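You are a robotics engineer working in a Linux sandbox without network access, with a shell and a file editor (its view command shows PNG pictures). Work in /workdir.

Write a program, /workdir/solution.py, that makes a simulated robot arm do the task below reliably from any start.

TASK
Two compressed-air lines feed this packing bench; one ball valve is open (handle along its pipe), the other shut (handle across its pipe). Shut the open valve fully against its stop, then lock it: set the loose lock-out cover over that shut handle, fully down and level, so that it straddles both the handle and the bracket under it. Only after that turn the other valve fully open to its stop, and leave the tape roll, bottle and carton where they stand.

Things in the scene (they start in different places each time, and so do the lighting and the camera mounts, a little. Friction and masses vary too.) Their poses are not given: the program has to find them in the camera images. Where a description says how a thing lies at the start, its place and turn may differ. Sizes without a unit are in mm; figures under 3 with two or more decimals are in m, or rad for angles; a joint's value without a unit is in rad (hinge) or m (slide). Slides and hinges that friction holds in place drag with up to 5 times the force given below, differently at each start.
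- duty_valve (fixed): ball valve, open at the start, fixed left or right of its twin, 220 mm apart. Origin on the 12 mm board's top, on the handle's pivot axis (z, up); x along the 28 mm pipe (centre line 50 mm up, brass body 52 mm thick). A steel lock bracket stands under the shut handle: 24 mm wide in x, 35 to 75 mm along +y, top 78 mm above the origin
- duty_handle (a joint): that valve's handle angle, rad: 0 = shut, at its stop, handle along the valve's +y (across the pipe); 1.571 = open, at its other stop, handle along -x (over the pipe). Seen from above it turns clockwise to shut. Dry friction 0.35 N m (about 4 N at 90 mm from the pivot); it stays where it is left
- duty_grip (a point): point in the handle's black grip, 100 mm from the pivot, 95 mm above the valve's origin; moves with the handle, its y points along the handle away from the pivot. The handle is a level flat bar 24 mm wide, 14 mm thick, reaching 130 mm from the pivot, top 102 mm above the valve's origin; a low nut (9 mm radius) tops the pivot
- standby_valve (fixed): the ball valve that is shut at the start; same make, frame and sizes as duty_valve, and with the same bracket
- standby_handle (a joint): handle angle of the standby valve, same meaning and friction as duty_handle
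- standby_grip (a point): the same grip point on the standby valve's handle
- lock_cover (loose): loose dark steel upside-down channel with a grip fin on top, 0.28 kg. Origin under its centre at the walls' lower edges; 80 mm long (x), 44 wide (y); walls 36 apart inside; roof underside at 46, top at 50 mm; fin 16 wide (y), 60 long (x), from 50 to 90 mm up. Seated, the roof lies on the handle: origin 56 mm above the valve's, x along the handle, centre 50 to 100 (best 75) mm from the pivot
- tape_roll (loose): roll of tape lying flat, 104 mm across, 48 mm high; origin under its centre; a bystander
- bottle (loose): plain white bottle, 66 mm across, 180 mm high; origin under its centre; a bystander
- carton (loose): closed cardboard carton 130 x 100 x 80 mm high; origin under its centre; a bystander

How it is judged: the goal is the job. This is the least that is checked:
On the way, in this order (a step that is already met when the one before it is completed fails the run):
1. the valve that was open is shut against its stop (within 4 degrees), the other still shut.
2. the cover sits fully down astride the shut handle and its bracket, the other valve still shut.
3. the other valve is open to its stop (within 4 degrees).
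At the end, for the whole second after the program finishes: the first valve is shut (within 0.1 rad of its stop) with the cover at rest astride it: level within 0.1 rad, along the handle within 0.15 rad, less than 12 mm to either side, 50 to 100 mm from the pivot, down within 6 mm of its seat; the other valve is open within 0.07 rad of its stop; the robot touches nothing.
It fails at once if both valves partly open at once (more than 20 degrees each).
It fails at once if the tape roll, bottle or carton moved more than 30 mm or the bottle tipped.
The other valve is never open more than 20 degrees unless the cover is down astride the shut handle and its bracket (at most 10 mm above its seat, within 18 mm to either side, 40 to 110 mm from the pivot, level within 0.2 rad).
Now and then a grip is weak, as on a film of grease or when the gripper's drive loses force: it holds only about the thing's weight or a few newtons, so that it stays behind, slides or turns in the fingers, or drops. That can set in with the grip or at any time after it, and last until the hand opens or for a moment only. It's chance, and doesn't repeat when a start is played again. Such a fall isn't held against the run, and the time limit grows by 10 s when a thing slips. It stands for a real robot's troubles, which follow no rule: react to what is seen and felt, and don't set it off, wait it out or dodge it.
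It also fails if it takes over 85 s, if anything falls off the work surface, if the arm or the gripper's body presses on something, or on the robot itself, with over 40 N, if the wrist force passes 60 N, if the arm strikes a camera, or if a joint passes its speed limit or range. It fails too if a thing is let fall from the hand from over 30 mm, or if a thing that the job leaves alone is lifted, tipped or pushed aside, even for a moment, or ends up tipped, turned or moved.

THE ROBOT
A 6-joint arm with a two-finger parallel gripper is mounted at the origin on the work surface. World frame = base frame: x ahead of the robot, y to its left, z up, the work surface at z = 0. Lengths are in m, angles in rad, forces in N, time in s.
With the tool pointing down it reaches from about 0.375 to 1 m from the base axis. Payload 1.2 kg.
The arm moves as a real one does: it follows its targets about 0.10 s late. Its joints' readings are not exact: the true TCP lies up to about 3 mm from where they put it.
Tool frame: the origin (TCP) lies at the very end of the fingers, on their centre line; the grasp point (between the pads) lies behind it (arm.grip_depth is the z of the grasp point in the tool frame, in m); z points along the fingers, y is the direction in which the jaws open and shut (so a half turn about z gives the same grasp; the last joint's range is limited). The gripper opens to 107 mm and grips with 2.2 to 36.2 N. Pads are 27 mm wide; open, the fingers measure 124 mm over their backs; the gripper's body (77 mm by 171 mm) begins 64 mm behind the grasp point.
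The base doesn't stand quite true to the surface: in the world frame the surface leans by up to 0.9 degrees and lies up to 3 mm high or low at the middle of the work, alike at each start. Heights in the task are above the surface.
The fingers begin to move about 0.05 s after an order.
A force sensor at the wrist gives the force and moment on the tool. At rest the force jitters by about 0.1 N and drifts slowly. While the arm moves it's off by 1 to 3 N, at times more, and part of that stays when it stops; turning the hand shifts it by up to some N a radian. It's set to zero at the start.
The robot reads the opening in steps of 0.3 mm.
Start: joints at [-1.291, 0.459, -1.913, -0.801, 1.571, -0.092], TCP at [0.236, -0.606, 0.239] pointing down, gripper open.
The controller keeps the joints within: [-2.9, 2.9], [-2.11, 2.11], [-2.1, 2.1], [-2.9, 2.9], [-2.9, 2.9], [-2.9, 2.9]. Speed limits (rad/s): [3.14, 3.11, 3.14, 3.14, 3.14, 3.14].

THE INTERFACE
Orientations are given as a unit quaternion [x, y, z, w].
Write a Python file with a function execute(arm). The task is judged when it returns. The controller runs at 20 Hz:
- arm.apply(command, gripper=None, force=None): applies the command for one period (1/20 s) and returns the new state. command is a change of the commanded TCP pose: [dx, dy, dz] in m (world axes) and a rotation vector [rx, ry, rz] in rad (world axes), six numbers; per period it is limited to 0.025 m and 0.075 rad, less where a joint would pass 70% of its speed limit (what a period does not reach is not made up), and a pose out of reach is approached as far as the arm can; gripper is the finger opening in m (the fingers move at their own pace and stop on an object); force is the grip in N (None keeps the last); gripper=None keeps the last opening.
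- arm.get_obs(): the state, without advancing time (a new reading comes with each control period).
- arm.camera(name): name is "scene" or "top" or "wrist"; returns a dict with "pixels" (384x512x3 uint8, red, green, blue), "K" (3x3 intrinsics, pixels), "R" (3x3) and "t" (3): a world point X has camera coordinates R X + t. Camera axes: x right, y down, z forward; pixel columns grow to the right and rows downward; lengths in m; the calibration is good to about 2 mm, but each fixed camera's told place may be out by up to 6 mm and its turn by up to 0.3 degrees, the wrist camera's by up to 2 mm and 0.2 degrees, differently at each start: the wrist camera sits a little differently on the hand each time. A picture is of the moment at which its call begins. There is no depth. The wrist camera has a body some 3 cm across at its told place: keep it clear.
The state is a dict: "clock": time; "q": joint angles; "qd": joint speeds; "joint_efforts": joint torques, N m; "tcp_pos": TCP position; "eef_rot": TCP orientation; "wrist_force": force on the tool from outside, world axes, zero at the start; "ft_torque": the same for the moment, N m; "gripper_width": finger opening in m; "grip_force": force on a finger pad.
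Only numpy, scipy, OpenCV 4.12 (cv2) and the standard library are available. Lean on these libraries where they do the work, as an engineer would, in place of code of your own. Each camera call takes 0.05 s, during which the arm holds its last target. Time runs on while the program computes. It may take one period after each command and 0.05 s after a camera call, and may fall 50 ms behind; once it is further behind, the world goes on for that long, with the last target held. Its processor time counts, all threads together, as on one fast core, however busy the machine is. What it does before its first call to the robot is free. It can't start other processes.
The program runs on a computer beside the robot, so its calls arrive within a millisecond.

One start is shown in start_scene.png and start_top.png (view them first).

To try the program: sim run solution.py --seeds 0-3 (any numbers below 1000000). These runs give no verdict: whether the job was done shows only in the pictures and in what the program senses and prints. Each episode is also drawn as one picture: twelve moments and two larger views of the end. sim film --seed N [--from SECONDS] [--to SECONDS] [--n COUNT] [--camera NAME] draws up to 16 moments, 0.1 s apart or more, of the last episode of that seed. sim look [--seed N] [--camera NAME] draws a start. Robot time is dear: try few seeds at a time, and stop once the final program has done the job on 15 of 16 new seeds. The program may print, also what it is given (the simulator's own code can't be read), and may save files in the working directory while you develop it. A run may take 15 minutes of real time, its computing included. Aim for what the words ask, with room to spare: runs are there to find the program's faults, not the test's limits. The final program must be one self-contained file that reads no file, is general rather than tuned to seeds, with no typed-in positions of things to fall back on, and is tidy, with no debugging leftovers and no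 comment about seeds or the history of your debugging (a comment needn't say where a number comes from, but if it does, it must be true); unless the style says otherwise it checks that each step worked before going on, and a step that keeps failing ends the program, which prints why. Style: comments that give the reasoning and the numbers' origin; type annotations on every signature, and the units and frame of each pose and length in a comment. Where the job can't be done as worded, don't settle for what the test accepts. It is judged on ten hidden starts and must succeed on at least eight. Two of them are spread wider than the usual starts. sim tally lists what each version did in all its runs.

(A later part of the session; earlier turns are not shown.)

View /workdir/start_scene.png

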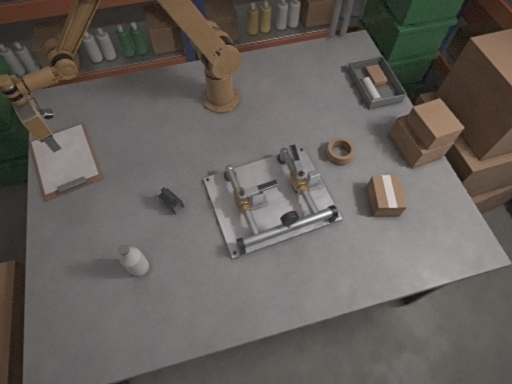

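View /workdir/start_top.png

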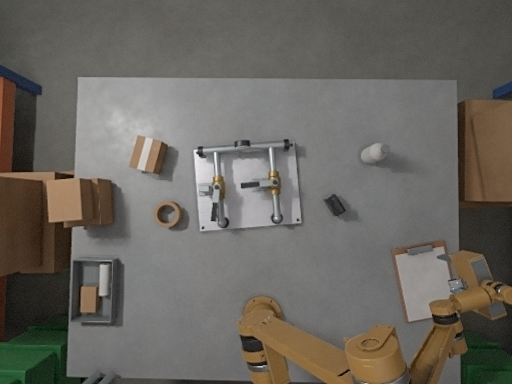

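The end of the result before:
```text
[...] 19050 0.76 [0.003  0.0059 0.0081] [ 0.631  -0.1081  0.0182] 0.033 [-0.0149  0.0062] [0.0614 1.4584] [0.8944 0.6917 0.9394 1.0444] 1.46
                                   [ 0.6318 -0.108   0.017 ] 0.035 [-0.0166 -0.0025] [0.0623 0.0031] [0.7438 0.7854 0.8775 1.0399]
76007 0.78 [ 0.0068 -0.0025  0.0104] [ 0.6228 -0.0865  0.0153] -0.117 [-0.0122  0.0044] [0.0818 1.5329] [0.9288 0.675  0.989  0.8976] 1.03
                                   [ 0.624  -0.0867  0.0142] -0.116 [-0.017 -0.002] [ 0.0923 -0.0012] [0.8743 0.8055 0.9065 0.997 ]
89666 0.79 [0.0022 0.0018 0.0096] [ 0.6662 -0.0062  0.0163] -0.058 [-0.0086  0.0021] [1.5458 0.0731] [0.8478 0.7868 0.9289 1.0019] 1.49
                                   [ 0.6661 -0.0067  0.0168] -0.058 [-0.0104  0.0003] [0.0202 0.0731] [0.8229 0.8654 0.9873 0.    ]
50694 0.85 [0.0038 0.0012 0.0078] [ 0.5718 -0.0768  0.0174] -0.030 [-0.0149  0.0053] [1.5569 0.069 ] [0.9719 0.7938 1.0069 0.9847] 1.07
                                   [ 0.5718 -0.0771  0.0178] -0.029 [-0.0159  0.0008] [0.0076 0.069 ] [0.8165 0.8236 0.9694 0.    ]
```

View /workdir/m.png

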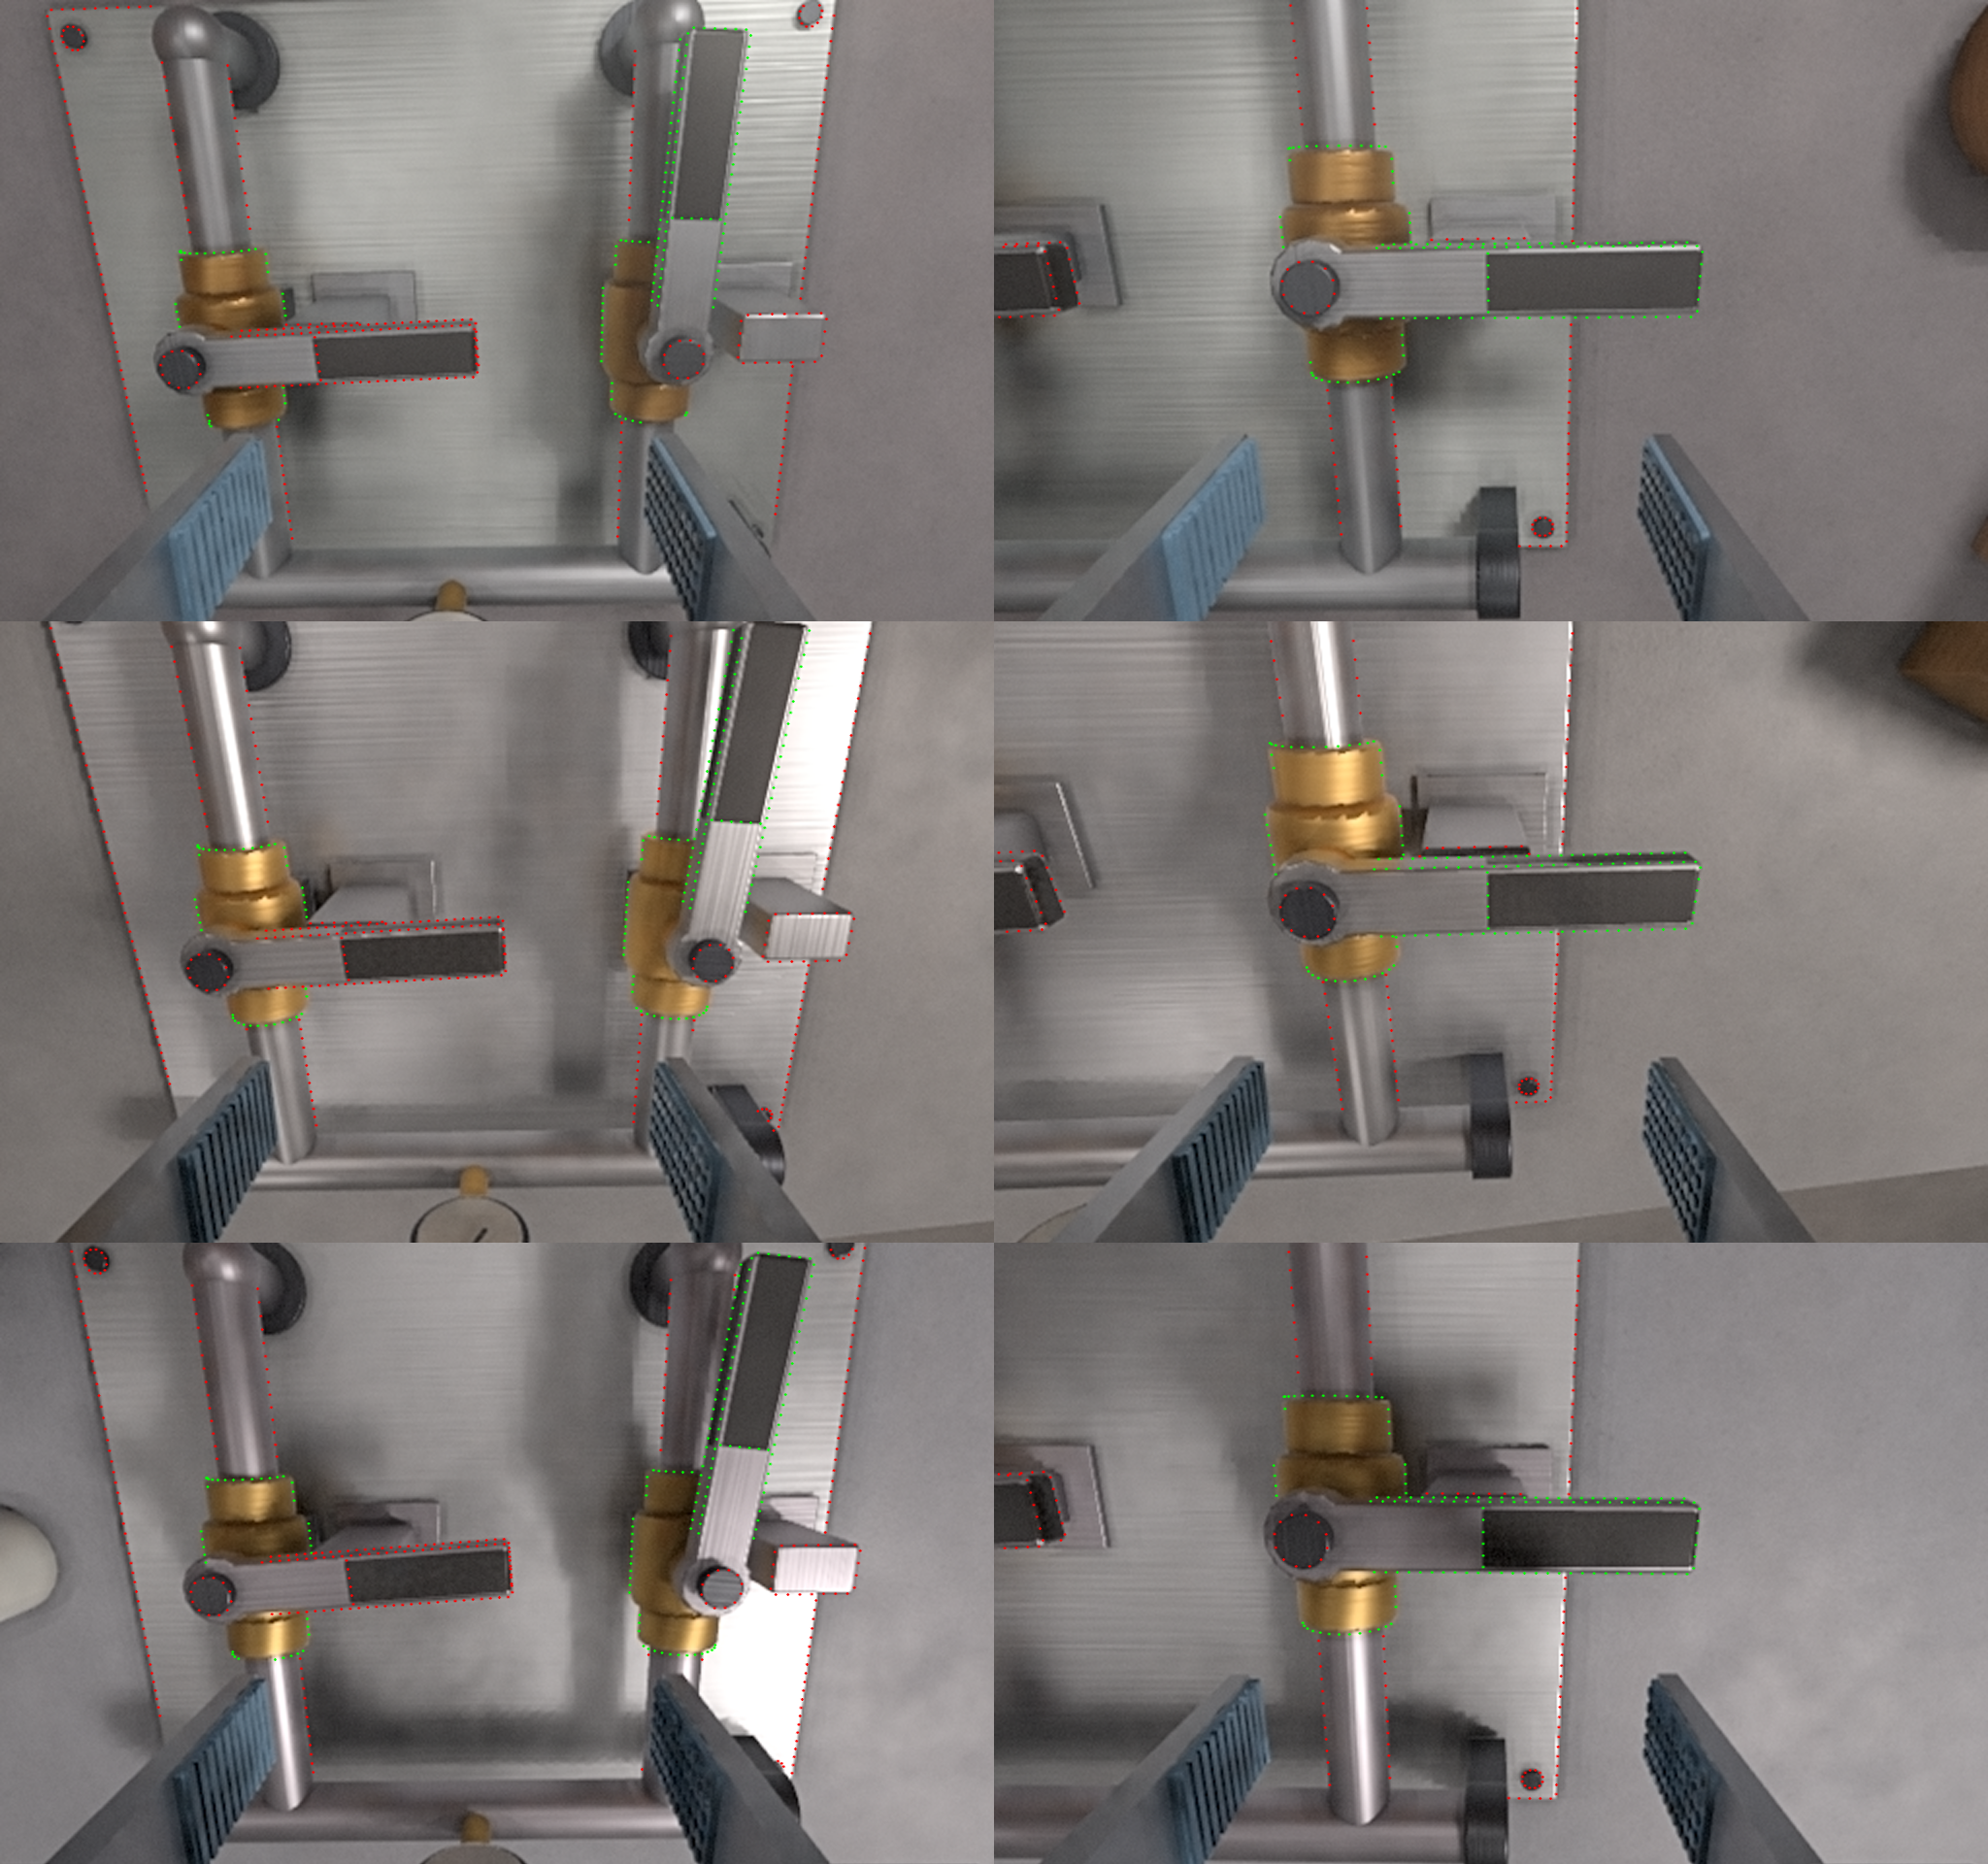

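```bash
cd /workdir; python3 - <<'E'
s=open('vis_part.py').read()
def rep(a,b):
    global s
    assert s.count(a)==1,(a,s.count(a))
    s=s.replace(a,b)
rep("import itertools\n","import copy\nimport itertools\n")
rep("Callable, Iterator, Sequence","Callable, Sequence")
rep('''    def project(self''','''    def softened(self) -> View:
        """A copy whose edges are spread wider, for matching rough guesses."""
        soft = copy.copy(self)
        soft.doubled = {"shade": 1.5 * cv2.GaussianBlur(self.doubled["shade"], (0, 0), 3.5)}
        return soft

    def project(self''')
rep('''def grid(''','''def tilt(pose: Array) -> float:
    """Angle (rad) of a pose's z axis from straight up."""
    return float(np.arccos(np.clip(pose[2, 2], -1, 1)))


def grid(''')
rep("COVER_CENTRE = np.array([0, 0, 0.045])","COVER_CENTRE = np.array([0, 0, 0.045])  # cover frame")
s+='''

def attitudes() -> list[Array]:
    """Turns about the cover's centre that leave no attitude more than about 0.3 rad away."""
    # Which way is up in the cover's frame. It looks the same after a half turn about its
    # z axis, so half of the sphere is enough.
    tips = [np.eye(4)]
    for angle in np.linspace(0, np.pi, 9)[1:-1]:
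        count = 2 * max(1, round(3.5 * np.sin(angle)))
        tips += [turn(0, angle) @ turn(2, a) for a in np.arange(count) * np.pi / count]
    return [turn(2, yaw) @ tip @ pose_of(-COVER_CENTRE)
            for tip in tips for yaw in np.arange(20) * np.pi / 10]


ATTITUDES = attitudes()


def search_cover(views: Sequence[View], near: Array, fixed: Sequence[Solid]) -> tuple[float, Array]:
    """Match and pose of a cover that lies anyhow within 0.16 m of a world point.

    Its centre is where all views show a dark patch; the attitude is searched there.
    """
    steps, heights = np.arange(-0.16, 0.161, 0.008), np.arange(0.02, 0.17, 0.008)
    cells = grid(near[0] + steps, near[1] + steps, heights)
    dark = np.min([view.read(cv2.GaussianBlur(view.tints["shade"], (0, 0), 14),
                             view.project(cells).reshape(len(steps), -1, 2)).ravel()
                   for view in views], axis=0)
    dark *= np.min([solid.distance(cells) for solid in fixed], axis=0) > 0.008
    volume = dark.reshape(len(steps), len(steps), -1)
    peaks = (volume == ndimage.maximum_filter(volume, 11)).ravel() & (dark > 0.7 * dark.max())
    soft = [view.softened() for view in views]
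    shifts = shifts_within(0.014, 0.007, (-0.02, -0.01, 0, 0.01))
    rough = [best_pose(soft, [COVER], [pose_of(centre) @ attitude], shifts)
             for centre in cells[peaks][np.argsort(-dark[peaks])[:2]] for attitude in ATTITUDES]
    fits = []
    for _, pose in sorted(rough, key=lambda guess: -guess[0])[:14]:
        middle = pose @ pose_of(COVER_CENTRE)
        change = refine(views, lambda x: [(COVER, nudged(middle, x) @ pose_of(-COVER_CENTRE))],
                        (0.008, 0.008, 0.008, 0.2, 0.2, 0.2), (12, 9, 6, 4, 3))
        pose = nudged(middle, change) @ pose_of(-COVER_CENTRE)
        sunk = max(-0.004 - clearance(moved(pose, COVER_POINTS), fixed), 0)
        fits.append((fit_quality(views, COVER, pose, fixed) - 15 * sunk, pose))
    return max(fits, key=lambda fit: fit[0])
'''
open('vis_part.py','w').write(s)

s=open('mot_part.py').read()
a=s.index("def sweep(");b=s.index("# ----",a)
s=s[:a]+'''def sweep(points: Array, poses: Sequence[Array]) -> Array:
    """Where the points are (world) at each of the poses, in one list."""
    return np.vstack([moved(pose, points) for pose in poses])


def backed_off(tool: Array, distance: float) -> Array:
    """The tool pose drawn back along the fingers by a distance (m)."""
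    return tool @ pose_of((0, 0, -distance))


def room_along(path: Sequence[Array], opening: float, obstacles: Sequence[Solid]) -> float:
    """Least distance (m) of the hand and the wrist from obstacles, over joint angles."""
    # The wrist's housings, judged from pictures: balls of 55 mm radius along the axis of
    # joint 4 and along the link to the hand (frame of that link).
    balls = np.array([(0, y, 0) for y in (-0.05, 0, WRIST_SIDE)]
                     + [(0, WRIST_SIDE, z) for z in (WRIST_LINK / 2, WRIST_LINK)])
    return min(clearance(sweep(hand_points(opening), [forward(q) for q in path]), obstacles),
               clearance(sweep(balls, [wrist_link(q) for q in path]), obstacles) - 0.055)


def room_at(tools: Sequence[Array], opening: float, obstacles: Sequence[Solid]) -> float:
    """As room_along, for a row of close tool poses; -1 if the arm can't follow them."""
    path = joint_path(tools)
    return -1.0 if path is None else room_along(path, opening, obstacles)


'''+s[b:]
a=s.index("def forward");b=s.index("def joints_for")
s=s[:a]+'''def wrist_link(q: Array) -> Array:
    """Pose of the link after joint 4: y along that joint, z towards the hand."""
    return (pose_of((0, 0, SHOULDER_HEIGHT), (0, 0, q[0])) @ turn(1, q[1])
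            @ pose_of((0, 0, UPPER_ARM), (0, -q[2], 0)) @ pose_of((0, 0, FOREARM), (0, q[3], 0)))


def forward(q: Array) -> Array:
    """The tool's pose for the joint angles (rad)."""
    return (wrist_link(q) @ pose_of((0, WRIST_SIDE, WRIST_LINK), (0, 0, q[4] - np.pi / 2))
            @ turn(1, np.pi / 2) @ pose_of((0, 0, TOOL_LENGTH), (0, 0, q[5] + np.pi)))


'''+s[b:]
rep("BUMP_FORCE = 30.0  # N; half of what the wrist may bear, and above any handle's friction","BUMP_FORCE = 40.0  # N; more than any step needs, and well short of the wrist's 60")
rep('''        before = self.force
''','''        limit = max(BUMP_FORCE, np.linalg.norm(self.force) + 5)  # it may always back out
''')
rep("np.linalg.norm(self.force - before) > BUMP_FORCE + np.linalg.norm(before)","np.linalg.norm(self.force) > limit")
a=s.index("        hand = np.vstack([hand_points(opening)");b=s.index("                self.jaws(opening, wait=False)")
s=s[:a]+'''        wider = max(opening, self.opening)
        at_ends = room_along([self.q, end], wider, obstacles)
        shares = np.linspace(0, 1, 30)[:, None]
        for arch in np.arange(0, 0.5, 0.06):  # rad of the shoulder, which lifts the whole arm
            path = self.q + shares * (end - self.q)
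            path[:, 1] -= arch * np.sin(np.pi * shares[:, 0])
            if room_along(path, wider, obstacles) > min(0.02, at_ends - 0.003):
'''+s[b:]
a=s.index("    def snap");b=s.index("    def viewpoint")
s=s[:a]+'''    def settle(self) -> None:
        """Come to rest in the air, and take up whatever the controller has dropped.

        It does not make up for a period that it cut short, which happens as the wrist folds.
        """
        self.wait(0.25)
        DBG(f"   settle {change_between(self.target, self.tool)[:3]*1000}")
        if np.linalg.norm(self.target[:3, 3] - self.tool[:3, 3]) > 0.001:
            self.wait(0.15)
            self.q, self.target = np.array(self.state["q"]), self.tool

    def look(self) -> View:
        """A wrist picture, taken when the arm has come to rest."""
        self.settle()
        return View(self.arm.camera("wrist"), [s.at(self.tool) for s in finger_solids(self.opening)])

    def touch(self, goal: Array, speed: float, limit: float) -> bool:
        """Move down to a tool pose until the force rises by limit (N); True if it did."""
        zero = self.force[2]
        touched = self.line(goal, speed, lambda: self.force[2] - zero > limit, 0.15)
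        if touched:
            self.give_way()
        return touched

'''+s[b:]
rep('''            if (joints_for(tool) is not None
                    and clearance(moved(tool, hand_points(WIDE_OPEN)), obstacles) > 0.025):''','''            if room_at([tool], WIDE_OPEN, obstacles) > 0.025:''')
rep("Its three shapes","Its shapes")
a=s.index("GRIP_HEIGHT = ")
s=s[:a]+'''GRIP_DEPTH = 0.0115  # m from the grasp point to the fingertips
APPROACH = 0.055  # m; back from the grasp by this much, the fingertips clear the fin
# Carrying height (m) above the seat. The walls pass 27 mm over the nuts, which is as far as
# the cover can slide down between the pads without falling.
HOVER = 0.08


@dataclass
class Grasp:
    """A way to hold the cover."""
    tool: Array  # tool pose, cover frame
    width: float  # m of cover between the pads
    cost: float  # in rad of lean that would be as unwelcome

    @property
    def opening(self) -> float:
        """The opening (m) to come and go with."""
        return min(self.width + 0.03, WIDE_OPEN)


def grasps(on_fin: bool) -> list[Grasp]:
    """Grasps of the fin, or else of the channel, which a cover that has fallen may need."""
    # Grasp point (m, cover frame), turn of the jaws from y, width, cost. The fin is held with
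    # the fingertips 11 mm off the roof, best across, because closing the jaws then squares it.
    if on_fin:
        kinds = [((0, 0, 0.073), 0, 0.016, 0.0), ((0, 0, 0.073), np.pi / 2, 0.06, 0.25)]
    else:
        kinds = [((0, 0, 0.038), 0, 0.044, 0.3)]
        kinds += [((0, y, 0.04), np.pi / 2, 0.08, 0.3) for y in (-0.01, 0.01)]
    # The tool leans about the jaws' axis only, so that the pads stay flat on the faces.
    return [Grasp(pose_of(point, (0, 0, yaw + half)) @ turn(0, np.pi) @ turn(1, lean)
                  @ pose_of((0, 0, GRIP_DEPTH)), width, cost)
            for point, yaw, width, cost in kinds
            for half in (0, np.pi) for lean in np.arange(-1.1, 1.11, 0.1)]


def lean_of(tool: Array) -> float:
    """Angle (rad) of the fingers from straight down."""
    return np.pi - tilt(tool)


def carry_route(start: Array, end: Array, held: Array, inward: float, arch: float) -> list[Array] | None:
    """Cover poses on an arc round the base, bowed inwards and upwards by up to so much (m).

    held is the cover's pose in the tool frame. The cover turns whichever way round keeps
    joint 6 in its range. None if an end is out of reach.
    """
    ends = [joints_for(pose @ inverse(held)) for pose in (start, end)]
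    if ends[0] is None or ends[1] is None:
        return None
    joints = ends[1] - ends[0]
    spin = joints[0] - joints[5]  # about world z; exact for a vertical tool, so put it right
    spin += change_between(turn(2, spin) @ start, end)[5]
    rest = change_between(turn(2, spin) @ start, end)[3:]
    first, last = (np.array([np.hypot(x, y), np.arctan2(y, x), z])
                   for x, y, z in (moved(start, COVER_CENTRE), moved(end, COVER_CENTRE)))
    route = []
    for share in np.linspace(0, 1, 20):
        bow = np.sin(np.pi * share) * np.array([-inward, 0, arch])
        radius, azimuth, z = first + share * (last - first) + bow
        pose = pose_of(rotvec=share * rest) @ turn(2, share * spin) @ start
        pose[:3, 3] = radius * np.cos(azimuth), radius * np.sin(azimuth), z
        route.append(pose @ pose_of(-COVER_CENTRE))
    return route


# ----------------------------------------------------------------------------------- job

GOOD_MATCH = 0.55  # below this, a fit of the board or the cover is not believed


class Job:
    """The three steps, and what is known of the bench."""

    def __init__(self, arm: Any) -> None:
        self.robot = Robot(arm)
        # The arm starts out of the way, so these two pictures show the whole bench.
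        self.fixed = [View(arm.camera(name)) for name in ("top", "scene")]
        self.fixture = Fixture(find_board(self.fixed[0]), np.array([SHUT, SHUT]))
        # Until the bottle is found, it may be anywhere.
        self.bystanders = [box((-1.5, 1.5), (-1.5, 1.5), (0, 0.18))]
        self.cover: Array | None = None  # the cover's pose, when it is known and not held
        self.cover_views: list[View] = []  # the wrist pictures which that pose rests on
        self.duty = 0  # side of the valve that is open at the start

    def run(self) -> None:
        """Do the whole job; each step raises Failure rather than end undone."""
        spots = self.survey()
        self.turn_valve(self.duty, SHUT)
        self.find_standing_cover(spots)
        self.lock()
        self.turn_valve(1 - self.duty, OPEN)

    def say(self, text: str) -> None:
        """Print a line of progress."""
        print(f"{self.robot.state['clock']:5.1f} s  {text}")

    def bench(self) -> Solid:
        """The work surface, which leans as the board on it does."""
        return box((-2, 2), (-2, 2), (-0.2, -BOARD_THICKNESS)).at(self.fixture.board)

    def standing(self) -> list[Solid]:
        """What stands on the bench, bar the cover."""
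        return [*self.bystanders, *self.fixture.solids()]

    def cover_solids(self) -> list[Solid]:
        """The room that the cover takes, if its pose is known."""
        return [] if self.cover is None else COVER.solids_at(self.cover)

    def obstacles(self) -> list[Solid]:
        """All that the hand must keep clear of."""
        return [self.bench(), *self.standing(), *self.cover_solids()]

    def look_at(self, point: Array, distance: float, swing: float = 0.0) -> View:
        """Go and take a wrist picture of a world point from a distance (m).

        The hand is square to the board with the camera on the robot's side, which is the
        middle of joint 6's range, or swung from there by an angle (rad).
        """
        obstacles = self.obstacles()
        yaw = heading(self.fixture.board) + np.pi + swing
        self.robot.travel(self.robot.viewpoint(point, distance, yaw, obstacles), obstacles, WIDE_OPEN)
        return self.robot.look()

    def survey(self) -> list[Array]:
        """Measure the fixture and find the bystanders; returns likely poses of the cover."""
        fixture = self.fixture
        view = self.look_at(moved(fixture.board, np.array([-0.03, 0.02, 0.1])), 0.28)
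        if self.robot.state["q"][4] > 0:
            raise Failure("the wrist did not fold inwards")
        turned = [fixture.board @ turn(2, a) for a in np.arange(-0.05, 0.051, 0.0125)]
        score, fixture.board = best_pose([view], (BOARD, BRASS), turned,
                                         shifts_within(0.02, 0.0025, (-0.005, 0, 0.005)))
        for side in (0, 1):
            fixture.read_angle([view], side)
        fixture.fit([view])
        if fit_quality([view], BOARD, fixture.board) < GOOD_MATCH:
            raise Failure("the wrist camera does not find the valves where they were seen")
        if fixture.angles.max() < np.pi / 4 or fixture.angles.min() > np.radians(20):
            raise Failure(f"expected one valve open and one shut, saw {fixture.angles} rad")
        self.duty = int(np.argmax(fixture.angles))
        self.say(f"the {('right', 'left')[self.duty]} valve is the open one")
        DBG(f"   {fixture.board[:3,3]} {fixture.angles} {score:.2f} {fit_quality([view], BOARD, fixture.board):.2f}")
        # The fixed cameras are told less exactly: shift each until it agrees on the board.
        for fixed in self.fixed:
            seen = best_pose([fixed], (BOARD, BRASS), [fixture.board], shifts_within(0.02, 0.002))[1]
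            fixed.from_world = fixed.from_world @ seen @ inverse(fixture.board)
        self.bystanders = [*BOTTLE.solids_at(find_bottle(self.fixed, fixture.board)),
                           *find_cardboard(self.fixed[0], fixture.board)]
        spots = spot_cover(self.fixed, fixture.board)
        self.cover = spots[0]
        return spots

    # Turning a valve

    def turn_valve(self, side: int, stop: float) -> None:
        """Turn a valve to a stop, which must be both felt and seen."""
        for _ in range(3):
            felt = self.push_handle(side, stop)
            error = abs(self.inspect_handle(side) - stop)
            if felt and error < AT_STOP:
                self.say(f"{'open' if stop == OPEN else 'shut'}: felt the stop, and the handle is "
                         f"seen within {np.degrees(error):.1f} degrees of it")
                return
            self.say("the handle is not at its stop yet")
        raise Failure("a handle will not come to rest against its stop")

    def inspect_handle(self, side: int) -> float:
        """Look closely at a handle and fit the fixture again; returns its angle (rad)."""
        fixture = self.fixture
        view = self.look_at(moved(fixture.handle(side), np.array([0, 0.06, 0.1])), 0.21)
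        fixture.read_angle([view], side, self.cover_solids())
        fixture.fit([view], self.cover_solids())
        DBG(f"   inspect {fixture.board[:3,3]} {heading(fixture.board):.3f} {fixture.board[:2,2]} {fixture.angles}")
        return float(fixture.angles[side])

    def push_handle(self, side: int, stop: float) -> bool:
        """Push a handle round with the closed fingers; True if its stop was felt.

        The fingers slide freely on the bar, so a small error in the pivot's place builds
        up no force, as it would if they clamped it.
        """
        robot, fixture = self.robot, self.fixture
        sense = 1.0 if stop == OPEN else -1.0
        # Handle angles at which the fingers come down, slow down and give up: 12 mm short
        # of the handle, 7 mm short of the stop and 13 mm past it.
        start = fixture.angles[side] - sense * 0.11
        slow, beyond = stop - sense * 0.065, stop + sense * 0.12
        others = [*self.bystanders, *BOARD.solids_at(fixture.board),
                  *HANDLE.solids_at(fixture.handle(1 - side)), *self.cover_solids()]

        def arc(first: float, last: float) -> list[Array]:
            """Tool poses that push the handle from one angle (rad) to another."""
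            return [pusher_pose(fixture, side, a, sense, yaw, lean)
                    for a in np.linspace(first, last, 20)]

        for lean, yaw in itertools.product(LEANS, (np.pi, np.pi / 2, -np.pi / 2)):
            whole = arc(start, beyond)
            whole = [backed_off(whole[0], 0.045), *whole, backed_off(whole[-1], 0.045)]
            if room_at(whole, 0.0, others) > 0.008:
                break
        else:
            raise Failure("there is no room to turn a handle")
        robot.travel(whole[0], self.obstacles(), 0.0)
        robot.jaws(0.0)
        if robot.touch(whole[1], 0.05, 8):
            robot.line(whole[0])  # came down on something: the caller looks again
            return False
        zero = robot.wait(0.15)
        pivot = fixture.valve(side)[:3, 3]
        pushes: list[float] = []  # N against the turn

        def pushed_harder_than(limit: float) -> bool:
            """Record the force against the turn, and compare it with a limit (N)."""
            onwards = sense * np.cross((0, 0, 1), robot.target[:3, 3] - pivot)
            pushes.append((zero - robot.force) @ onwards / np.linalg.norm(onwards))
            return pushes[-1] > limit

        # Friction is at most 5 x 0.35 N m, which is 16 N here.
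        jammed = robot.trace(arc(start, slow), 0.07, lambda: pushed_harder_than(25))
        friction = float(np.median(pushes[-15:]))
        felt = not jammed and robot.trace(arc(slow, beyond), 0.008,
                                          lambda: pushed_harder_than(friction + STOP_FORCE), PERIOD)
        DBG(f"   push lean {lean} yaw {yaw:.1f} fr {friction:.1f} max {max(pushes):.1f} {moved(inverse(fixture.valve(side)),robot.tool[:3,3])-moved(inverse(fixture.valve(side)),arc(stop,stop)[0][:3,3])}")
        # Draw back from the handle before rising, so as not to drag on it.
        backwards = -sense * np.cross((0, 0, 1), robot.target[:3, 3] - pivot)
        clear = pose_of(0.009 * backwards / np.linalg.norm(backwards)) @ robot.target
        robot.line(clear, 0.05, ramp=0.15)
        robot.line(backed_off(clear, 0.045), ramp=0.2)
        fixture.angles[side] = stop
        return felt

    # Finding the cover

    def fit_cover(self, views: list[View], guess: Array, lean: float) -> float:
        """Fit the cover, which may lean by so much (rad) from the guess; returns the match."""
        hiding = self.fixture.solids()
        spread = (0.005, 0.005, 0.005, lean, lean, 0.05)
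        self.cover, self.cover_views = refine_pose(views, COVER, guess, spread, (4, 3, 2), hiding), views
        DBG(f"   cover {self.cover[:3,3]} tilt {tilt(self.cover):.3f} moved {change_between(guess,self.cover)} {[round(fit_quality([v], COVER, self.cover, hiding),2) for v in views]}")
        return fit_quality(views, COVER, self.cover, hiding)

    def see_standing_cover(self, guess: Array, views: list[View]) -> bool:
        """Add a wrist picture, and fit the cover upright near a pose; True if it is there."""
        views = [*views, self.look_at(moved(guess, COVER_CENTRE), 0.24)]
        poses = [guess @ turn(2, a) for a in np.arange(-0.4, 0.41, 0.05)]
        shifts = shifts_within(0.028, 0.002) if len(views) == 1 else shifts_within(0.012, 0.002)
        rough = best_pose(views, [COVER], poses, shifts, self.fixture.solids())[1]
        return self.fit_cover(views, rough, 0.02) > GOOD_MATCH

    def find_standing_cover(self, spots: Sequence[Array]) -> None:
        """Find the cover at one of the poses that the fixed cameras suggest."""
        if not any(self.see_standing_cover(spot, []) for spot in spots[:3]):
            raise Failure("the lock-out cover is not to be seen on the bench")

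    def find_fallen_cover(self, near: Array) -> None:
        """Find the cover however it lies near a world point, from two sides at a time."""
        self.cover, views = None, []
        near = np.r_[near[:2], 0.06]
        for swings in ((0.0, 1.2), (-1.2,)):
            views += [self.look_at(near, 0.33, swing) for swing in swings]
            score, pose = search_cover(views, near, [self.bench(), *self.fixture.solids()])
            DBG(f"   search {score:.2f} {pose[:3,3]} up {pose[2,:3]}")
            if score > GOOD_MATCH + 0.15 or (score > GOOD_MATCH and len(views) > 2):
                self.fit_cover(views, pose, 0.05)
                return
        raise Failure("the cover is lost from sight")

    # Moving the cover

    def seat(self) -> Array:
        """The pose that the cover is to have."""
        return self.fixture.valve(self.duty) @ SEAT

    def seated(self, cover: Array) -> bool:
        """Whether a cover at this pose is down on the shut handle, inside the task's limits."""
        off = inverse(self.seat()) @ cover
        along, across, up = np.abs(off[:3, 3])
        return bool(along < 0.018 and across < 0.008 and up < 0.006 and tilt(off) < 0.08
                    and abs(off[1, 0]) < 0.12)

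    def lock(self) -> None:
        """Get the cover on to its seat, picking it up again as often as need be."""
        for _ in range(6):
            left_at, set_down = self.move_cover()
            self.cover = left_at if set_down else None
            if not (set_down and self.see_standing_cover(left_at, [self.robot.look()])):
                self.find_fallen_cover(moved(left_at, COVER_CENTRE))
                self.check_handles()
            if self.seated(self.cover):
                self.say("locked: the cover is seen down astride the handle")
                return
        raise Failure("the cover keeps failing to reach its seat")

    def check_handles(self) -> None:
        """If the cover has fallen near a handle, see whether it knocked it."""
        for side in (self.duty, 1 - self.duty):
            below = moved(self.fixture.handle(side), np.array([0, 0.08, 0]))
            if self.seated(self.cover) or np.linalg.norm((self.cover[:3, 3] - below)[:2]) > 0.15:
                continue
            if self.inspect_handle(side) > AT_STOP and side == self.duty:
                self.turn_valve(side, SHUT)

    def lifted(self, cover: Array) -> Array:
        """A cover pose raised or lowered until its centre is at the carrying height."""
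        centres = [moved(pose, COVER_CENTRE)[2] for pose in (self.seat(), cover)]
        return raised(cover, centres[0] + HOVER - centres[1])

    def on_bench(self, cover: Array) -> Array:
        """The upright pose on the bench that lies under a cover pose."""
        x, y, _ = moved(inverse(self.fixture.board) @ cover, COVER_CENTRE)
        yaw = heading(cover) - heading(self.fixture.board)
        return self.fixture.board @ pose_of((x, y, -BOARD_THICKNESS), (0, 0, yaw))

    def free_places(self) -> list[Array]:
        """Upright poses on the open bench, near the cover, at which to take a new grasp."""
        cells = map_points(0.03)[::8, ::8].reshape(-1, 3)
        room = np.min([solid.distance(cells) for solid in self.standing()], axis=0)
        radius = np.hypot(cells[:, 0], cells[:, 1])
        cells = cells[(room > 0.1) & (radius > 0.4) & (radius < 0.56)]
        nearest = cells[np.argsort(np.linalg.norm(cells - self.cover[:3, 3], axis=1))[:12:4]]
        return [self.on_bench(pose_of(cell, (0, 0, yaw)))
                for cell in nearest for yaw in np.arange(12) * np.pi / 6]

    def plan_carry(self, start: Array, goal: Array, held: Array, width: float) -> list[Array] | None:
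        """Clear cover poses from start to above the goal; held is its pose in the tool frame."""
        standing = self.standing()
        for arch, inward in itertools.product((0, 0.04), (0, 0.05, 0.1, 0.15)):
            route = carry_route(start, self.lifted(goal), held, inward, arch)
            if (route and room_at([pose @ inverse(held) for pose in route], width, standing) > 0.01
                    and clearance(sweep(COVER_POINTS, route), standing) > 0.008):
                return route
        return None

    def plan_move(self, choices: Sequence[Grasp], goals: Sequence[Array]) -> tuple[Grasp, Array] | None:
        """The least awkward grasp and goal pose with room and reach all the way, if any."""
        standing, top = self.standing(), self.lifted(self.cover)
        options = []
        for grasp in choices:
            pick = self.cover @ grasp.tool
            if lean_of(pick) > 1.05:
                continue
            tools = [backed_off(pick, APPROACH), backed_off(pick, APPROACH / 2), pick, top @ grasp.tool]
            room = room_at(tools, grasp.opening, standing)
            if room < 0.004 or room_at([pick], grasp.opening, [self.bench()]) < 0.003:
                continue
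            q6 = joints_for(pick)[5]
            cost = grasp.cost + lean_of(pick) / 2 + 30 * max(0.02 - room, 0) + 0.05 * abs(q6)
            for goal in goals:
                q = joints_for(goal @ grasp.tool)
                if q is not None:
                    options.append((cost + lean_of(goal @ grasp.tool) / 2 + 0.05 * abs(q[5] - q6),
                                    grasp, goal))
        for _, grasp, goal in sorted(options, key=lambda option: option[0])[:150]:
            place = goal @ grasp.tool
            # 10 mm of reach to spare on top, for the cover's true pose in the hand.
            tools = [raised(self.lifted(goal) @ grasp.tool, 0.01), place, backed_off(place, APPROACH)]
            if (room_at(tools, grasp.opening, [self.bench(), *standing]) > 0.008
                    and self.plan_carry(top, goal, inverse(grasp.tool), grasp.width)):
                return grasp, goal
        return None

    def look_in_hand(self, held: Array) -> Array:
        """The cover's pose in the tool frame as seen now, given what it was."""
        view, tool = self.robot.look(), self.robot.tool
        # Between flat pads it can only slide in their plane and turn about the jaws' axis.
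        pads = backed_off(tool, GRIP_DEPTH)
        poses = [pads @ turn(1, a) @ inverse(pads) @ tool @ held for a in np.arange(-0.6, 0.61, 0.1)]
        slides = grid(np.arange(-5, 6) * 0.003, (0,), np.arange(-4, 11) * 0.003) @ tool[:3, :3].T
        slipped = best_pose([view], [COVER], poses, slides)[1]
        fits = [refine_pose([view], COVER, guess, (0.002, 0.002, 0.002, 0.02, 0.02, 0.02), (4, 3, 2))
                for guess in (tool @ held, slipped)]
        scores = [fit_quality([view], COVER, fit) for fit in fits]
        best = fits[1] if scores[1] > scores[0] + 0.05 else fits[0]
        DBG(f"   held {change_between(tool@held,best)} {np.array(scores)} w {self.robot.opening:.4f} {self.robot.state['grip_force']:.1f}")
        return inverse(tool) @ best

    def grip_cover(self, grasp: Grasp) -> None:
        """Go to the cover, measure it once more from close by, and close the jaws on it."""
        robot = self.robot
        robot.travel(backed_off(self.cover @ grasp.tool, APPROACH), self.obstacles(), grasp.opening)
        robot.jaws(grasp.opening)
        self.fit_cover([*self.cover_views, robot.look()], self.cover, 0.02)
        robot.touch(self.cover @ grasp.tool, 0.06, 8)
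        robot.wait(0.1)
        robot.jaws(0.0)

    def lower(self, goal: Array, held: Array) -> bool:
        """Bring the held cover down on a pose until it bears; True if that was felt."""
        robot, place = self.robot, goal @ inverse(held)
        # The walls reach the handle's top 46 mm above the seat. From there the speed is such
        # that a jam is noticed below 25 N (the arm yields some 4 N a mm and lags 0.1 s).
        height = robot.target[2, 3] - place[2, 3]
        stages = [(height, 0.1), (0.056, 0.1), (0.006, 0.035), (-0.012, 0.012)]
        return any(robot.touch(raised(place, level), speed, 5)
                   for level, speed in stages if level <= height)

    def let_go(self, grasp: Grasp) -> None:
        """Open the jaws and draw the fingers back."""
        self.robot.jaws(grasp.opening)
        self.robot.line(backed_off(self.robot.target, APPROACH))

    def move_cover(self) -> tuple[Array, bool]:
        """Pick the cover up and take it to its seat, or failing that stand it on the bench.

        Returns the pose at which it left the hand, and whether it was set down upright there.
        """
        robot, start = self.robot, self.cover
        plan = (self.plan_move(grasps(on_fin=True), [self.seat(), self.seat() @ turn(2, np.pi)])
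                or self.plan_move(grasps(on_fin=True) + grasps(on_fin=False), self.free_places()))
        if plan is None:
            raise Failure("the cover lies where the hand can't take it")
        grasp, goal = plan
        DBG(f"   grasp {grasp.width} {grasp.tool[:3,2]} goal {goal[:3,3]} t {robot.state['clock']:.1f}")
        self.grip_cover(grasp)
        start, held, self.cover = self.cover, inverse(grasp.tool), None

        def empty() -> bool:
            """Whether the jaws have closed past the cover."""
            return robot.opening < grasp.width - 0.006

        def failing() -> bool:
            """Whether the cover is gone or the pads have lost much of their force."""
            return empty() or robot.state["grip_force"] < 0.6 * GRIP_FORCE

        def over_open_bench() -> bool:
            """Whether the cover could be stood down just where it is."""
            cover = robot.target @ held
            below = self.on_bench(cover)
            return (tilt(cover) < 0.15 and clearance(moved(below, COVER_POINTS), self.standing()) > 0.02
                    and room_at([below @ inverse(held)], grasp.opening, self.standing()) > 0.008)

        def give_up(place: Array, why: str) -> tuple[Array, bool]:
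            """Put the cover down at a pose if it is still in the hand, and let go."""
            self.say(f"{why}: taking a new grip")
            robot.wait(0.1)
            if not empty():
                self.lower(place, held)
            elif robot.tool[2, 3] > (place @ inverse(held))[2, 3] + 0.05:
                return robot.tool @ held, False
            self.let_go(grasp)
            return place, tilt(place) < 0.1

        if failing() or robot.opening > grasp.width + 0.006:
            self.say("the grip did not take")
            self.let_go(grasp)
            return start, tilt(start) < 0.1
        if robot.line(self.lifted(start) @ grasp.tool, 0.2, failing):
            return give_up(start, "the grip failed while lifting")
        planned, held = held, self.look_in_hand(held)
        slide = change_between(robot.tool @ planned, robot.tool @ held)
        if failing() or slide[2] < -0.005 or np.linalg.norm(slide[3:]) > 0.2:
            return give_up(start, "the cover is slipping")
        route = self.plan_carry(robot.target @ held, goal, held, grasp.width)
        if route is None:
            return give_up(start, "the cover sits askew in the hand")
        # With a failing grip, the open bench is the place to stop; over the pipes, it is better
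        # to press on to the seat.
        if robot.trace([pose @ inverse(held) for pose in route], 0.25,
                       lambda: empty() or (failing() and over_open_bench())):
            if empty():
                self.say("the cover fell")
                return robot.tool @ held, False
            return give_up(self.on_bench(robot.target @ held), "the grip failed on the way")

        for _ in range(3):
            held = self.look_in_hand(held)
            if not empty():
                self.lower(goal, held)
                DBG(f"   lowered {change_between(goal, robot.tool @ held)}")
            if empty():
                self.say("the cover slipped out above its place")
                self.let_go(grasp)
                return goal, True
            if (robot.tool @ held)[2, 3] > goal[2, 3] + 0.007:
                held = self.look_in_hand(held)  # stopped early: jammed, or lower in the hand?
            if (robot.tool @ held)[2, 3] < goal[2, 3] + 0.01:
                self.let_go(grasp)
                return goal, True
            self.say("the cover jammed on its way down")
            robot.line(self.lifted(robot.target @ held) @ inverse(held), 0.1)
            self.fixture.fit([robot.look()], COVER.solids_at(robot.tool @ held))
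        raise Failure("the cover keeps jamming on its way down")


def execute(arm: Any) -> None:
    """Do the job, or stop and say why not."""
    try:
        Job(arm).run()
    except Failure as failure:
        print(f"stopped: {failure}")
'''
open('mot_part.py','w').write(s)
E
cat > build.sh <<'E'
cat vis_part.py mot_part.py | grep -v 'DBG(' > solution.py
cat vis_part.py mot_part.py rec_part.py > dev.py
(cat dev.py; cat drop_part.py) > drop.py
E
sed -i '1i DBG=print\nnp.set_printoptions(precision=4,suppress=True,linewidth=250)' rec_part.py
cat > drop_part.py <<'E'

# development only: open the jaws once while the cover is carried over the board
_cmd=Robot.command; _init=Job.__init__
ST={}
def init(self,arm):
    _init(self,arm); ST.clear(); ST['job']=self
    ST['rng']=np.random.default_rng(int(self.fixed[0].pixels.sum())); ST['d']=ST['rng'].uniform(.035,.16)
Job.__init__=init
def cmd(self,q,opening=None):
    j=ST.get('job')
    if j and 'n' not in ST and self.state['grip_force']>20 and self.opening>.01 and j.cover is None:
        if np.linalg.norm((self.tool[:3,3]-j.seat()[:3,3])[:2])<ST['d']:
            ST['n']=0; print('FORCED DROP',ST['d'],self.tool[:3,3]); ST['w']=self.opening+.006
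    if ST.get('n',99)<4:
        opening=ST['w'] if ST['n']<3 else 0.0; ST['n']+=1
    _cmd(self,q,opening)
Robot.command=cmd
E
sh build.sh; sim run dev.py --seeds 6-7 | cut -c1-220
```

```text
seed 6: ran (47.3 s, 1.45 s of it while the program computed)
  peaks (forces smoothed over 0.04 s; joint_speed as a share of its limit): {'wrist_N': 17.68, 'joint_speed': 0.42}
  printed:
       settle [-1.3279 -0.1405  0.3698]
      5.1 s  the right valve is the open one
       [ 0.5714 -0.0769  0.0172] [1.5556 0.0685] 0.85 0.96
       push lean 0.0 yaw 3.1 fr 6.2 max 16.4 [-0.001  -0.0008  0.0005]
       settle [-0.5207 -0.144  -1.1095]
       inspect [ 0.572  -0.0772  0.0178] -0.029 [-0.0148  0.002 ] [0.0081 0.0685]
     14.0 s  shut: felt the stop, and the handle is seen within 0.5 degrees of it
       settle [ 0.1804  0.0584 -0.0032]
       cover [0.569  0.2804 0.0027] tilt 0.023 moved [ 0.001   0.0014  0.0027  0.0225 -0.0035  0.0114] [0.92]
       grasp 0.016 [ 0. -0. -1.] goal [ 0.5702 -0.1121  0.0738] t 15.7
       settle [ 0.3261 -0.0062 -0.2243]
       cover [0.5688 0.2801 0.0048] tilt 0.017 moved [-0.0002 -0.0003  0.0021 -0.0058  0.0054  0.0006] [0.93, 0.88]
       settle [0.1298 0.0673 0.1984]
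       held [ 0.0014 -0.0004 -0.0002 -0.0147 -0.0126  0.0038] [0.9495 0.9156] w 0.0157 35.9
     20.1 s  the grip failed on the way: taking a new grip
       settle [0.5774 0.1972 0.7576]
       settle [-0.1197 -0.1602 -1.0885]
       cover [0.5911 0.2129 0.0049] tilt 0.021 moved [ 0.0002 -0.0003 -0.0006 -0.0078 -0.0037 -0.0031] [0.86, 0.95]
       grasp 0.016 [ 0. -0. -1.] goal [ 0.5702 -0.1121  0.0738] t 25.4
       settle [0.2952 0.29   0.8679]
       cover [0.5913 0.2127 0.0046] tilt 0.025 moved [ 0.0003 -0.0002 -0.0003 -0.0039 -0.0029 -0.0016] [0.85, 0.95, 0.89]
       settle [0.0808 0.1934 0.839 ]
       held [ 0.0002  0.0004  0.0002 -0.0025  0.008   0.0054] [0.9304 0.9304] w 0.0157 35.3
       settle [0.2102 0.1833 0.433 ]
       held [-0.      0.0001  0.0001 -0.0006  0.0002 -0.0013] [0.9198 0.9198] w 0.0157 35.3
       lowered [ 0.0001  0.0002 -0.0003 -0.0007  0.0003  0.0002]
       settle [0.4067 0.1638 1.3066]
       settle [-0.2599 -0.0799 -0.2749]
       cover [ 0.5708 -0.1118  0.0736] tilt 0.025 moved [ 0.0006  0.0003 -0.0002 -0.0061 -0.0087 -0.0051] [0.83, 0.84]
     37.7 s  locked: the cover is seen down astride the handle
       push lean 0.0 yaw 3.1 fr 6.7 max 16.4 [0.0015 0.0019 0.0006]
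       settle [-0.6013 -0.1899 -0.6885]
       inspect [ 0.5724 -0.0768  0.0181] -0.027 [-0.0139  0.0051] [0.0037 1.5665]
     46.0 s  open: felt the stop, and the handle is seen within 0.2 degrees of it
    REC 50694
seed 7: ran (36.24 s, 1.99 s of it while the program computed)
  peaks (forces smoothed over 0.04 s; joint_speed as a share of its limit): {'wrist_N': 21.51, 'joint_speed': 0.48}
  printed:
       settle [-1.655  -0.1362  0.3112]
      5.6 s  the left valve is the open one
       [ 0.668  -0.0862  0.0181] [0.0426 1.4254] 0.75 0.81
       push lean 0.0 yaw 3.1 fr 10.1 max 20.3 [ 0.0005 -0.001   0.0002]
       settle [-0.1087 -0.2276 -0.1369]
       inspect [ 0.6692 -0.0866  0.0174] -0.072 [-0.0161  0.0009] [0.0412 0.0002]
     14.3 s  shut: felt the stop, and the handle is seen within 0.0 degrees of it
       settle [ 0.3156  0.7462 -0.0087]
       cover [0.4097 0.2417 0.0007] tilt 0.017 moved [ 0.0007 -0.0003  0.0007  0.0077 -0.0151  0.0061] [0.94]
       grasp 0.06 [ 0.     -0.0998 -0.995 ] goal [0.6816 0.098  0.0734] t 15.7
       settle [ 0.0613 -0.0329 -0.5871]
       cover [0.4097 0.2421 0.0025] tilt 0.022 moved [-0.      0.0004  0.0018  0.0035 -0.004   0.0027] [0.93, 0.89]
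       settle [-0.1467  0.1617 -0.1338]
       held [ 0.001  -0.0006 -0.0004  0.0007 -0.0034  0.0002] [0.9253 0.9219] w 0.0600 35.9
       settle [-0.2147 -0.1685 -1.3428]
       held [ 0.0003 -0.0001 -0.0005  0.0021  0.0038 -0.0015] [0.8963 0.9063] w 0.0600 35.9
       lowered [ 0.0001 -0.0001  0.     -0.0001  0.0001 -0.0002]
       settle [ 0.4519 -0.2616  0.9061]
       settle [-0.2498 -0.4877 -0.1852]
       cover [0.6824 0.0979 0.0723] tilt 0.021 moved [ 0.0008 -0.0001 -0.0011 -0.0012 -0.0046 -0.0051] [0.83, 0.83]
     26.9 s  locked: the cover is seen down astride the handle
       push lean 0.1 yaw 3.1 fr 4.3 max 14.0 [0.0002 0.0022 0.0002]
       settle [-0.3028  0.5907 -0.1289]
       inspect [ 0.6669 -0.0859  0.019 ] -0.073 [-0.0153  0.0001] [1.5708 0.0002]
     34.9 s  open: felt the stop, and the handle is seen within 0.0 degrees of it
    REC 72921
seed 6 drawn, picture: /workdir/pics/film_28_6.png
seed 7 drawn, picture: /workdir/pics/film_28_7.png
2 run
```

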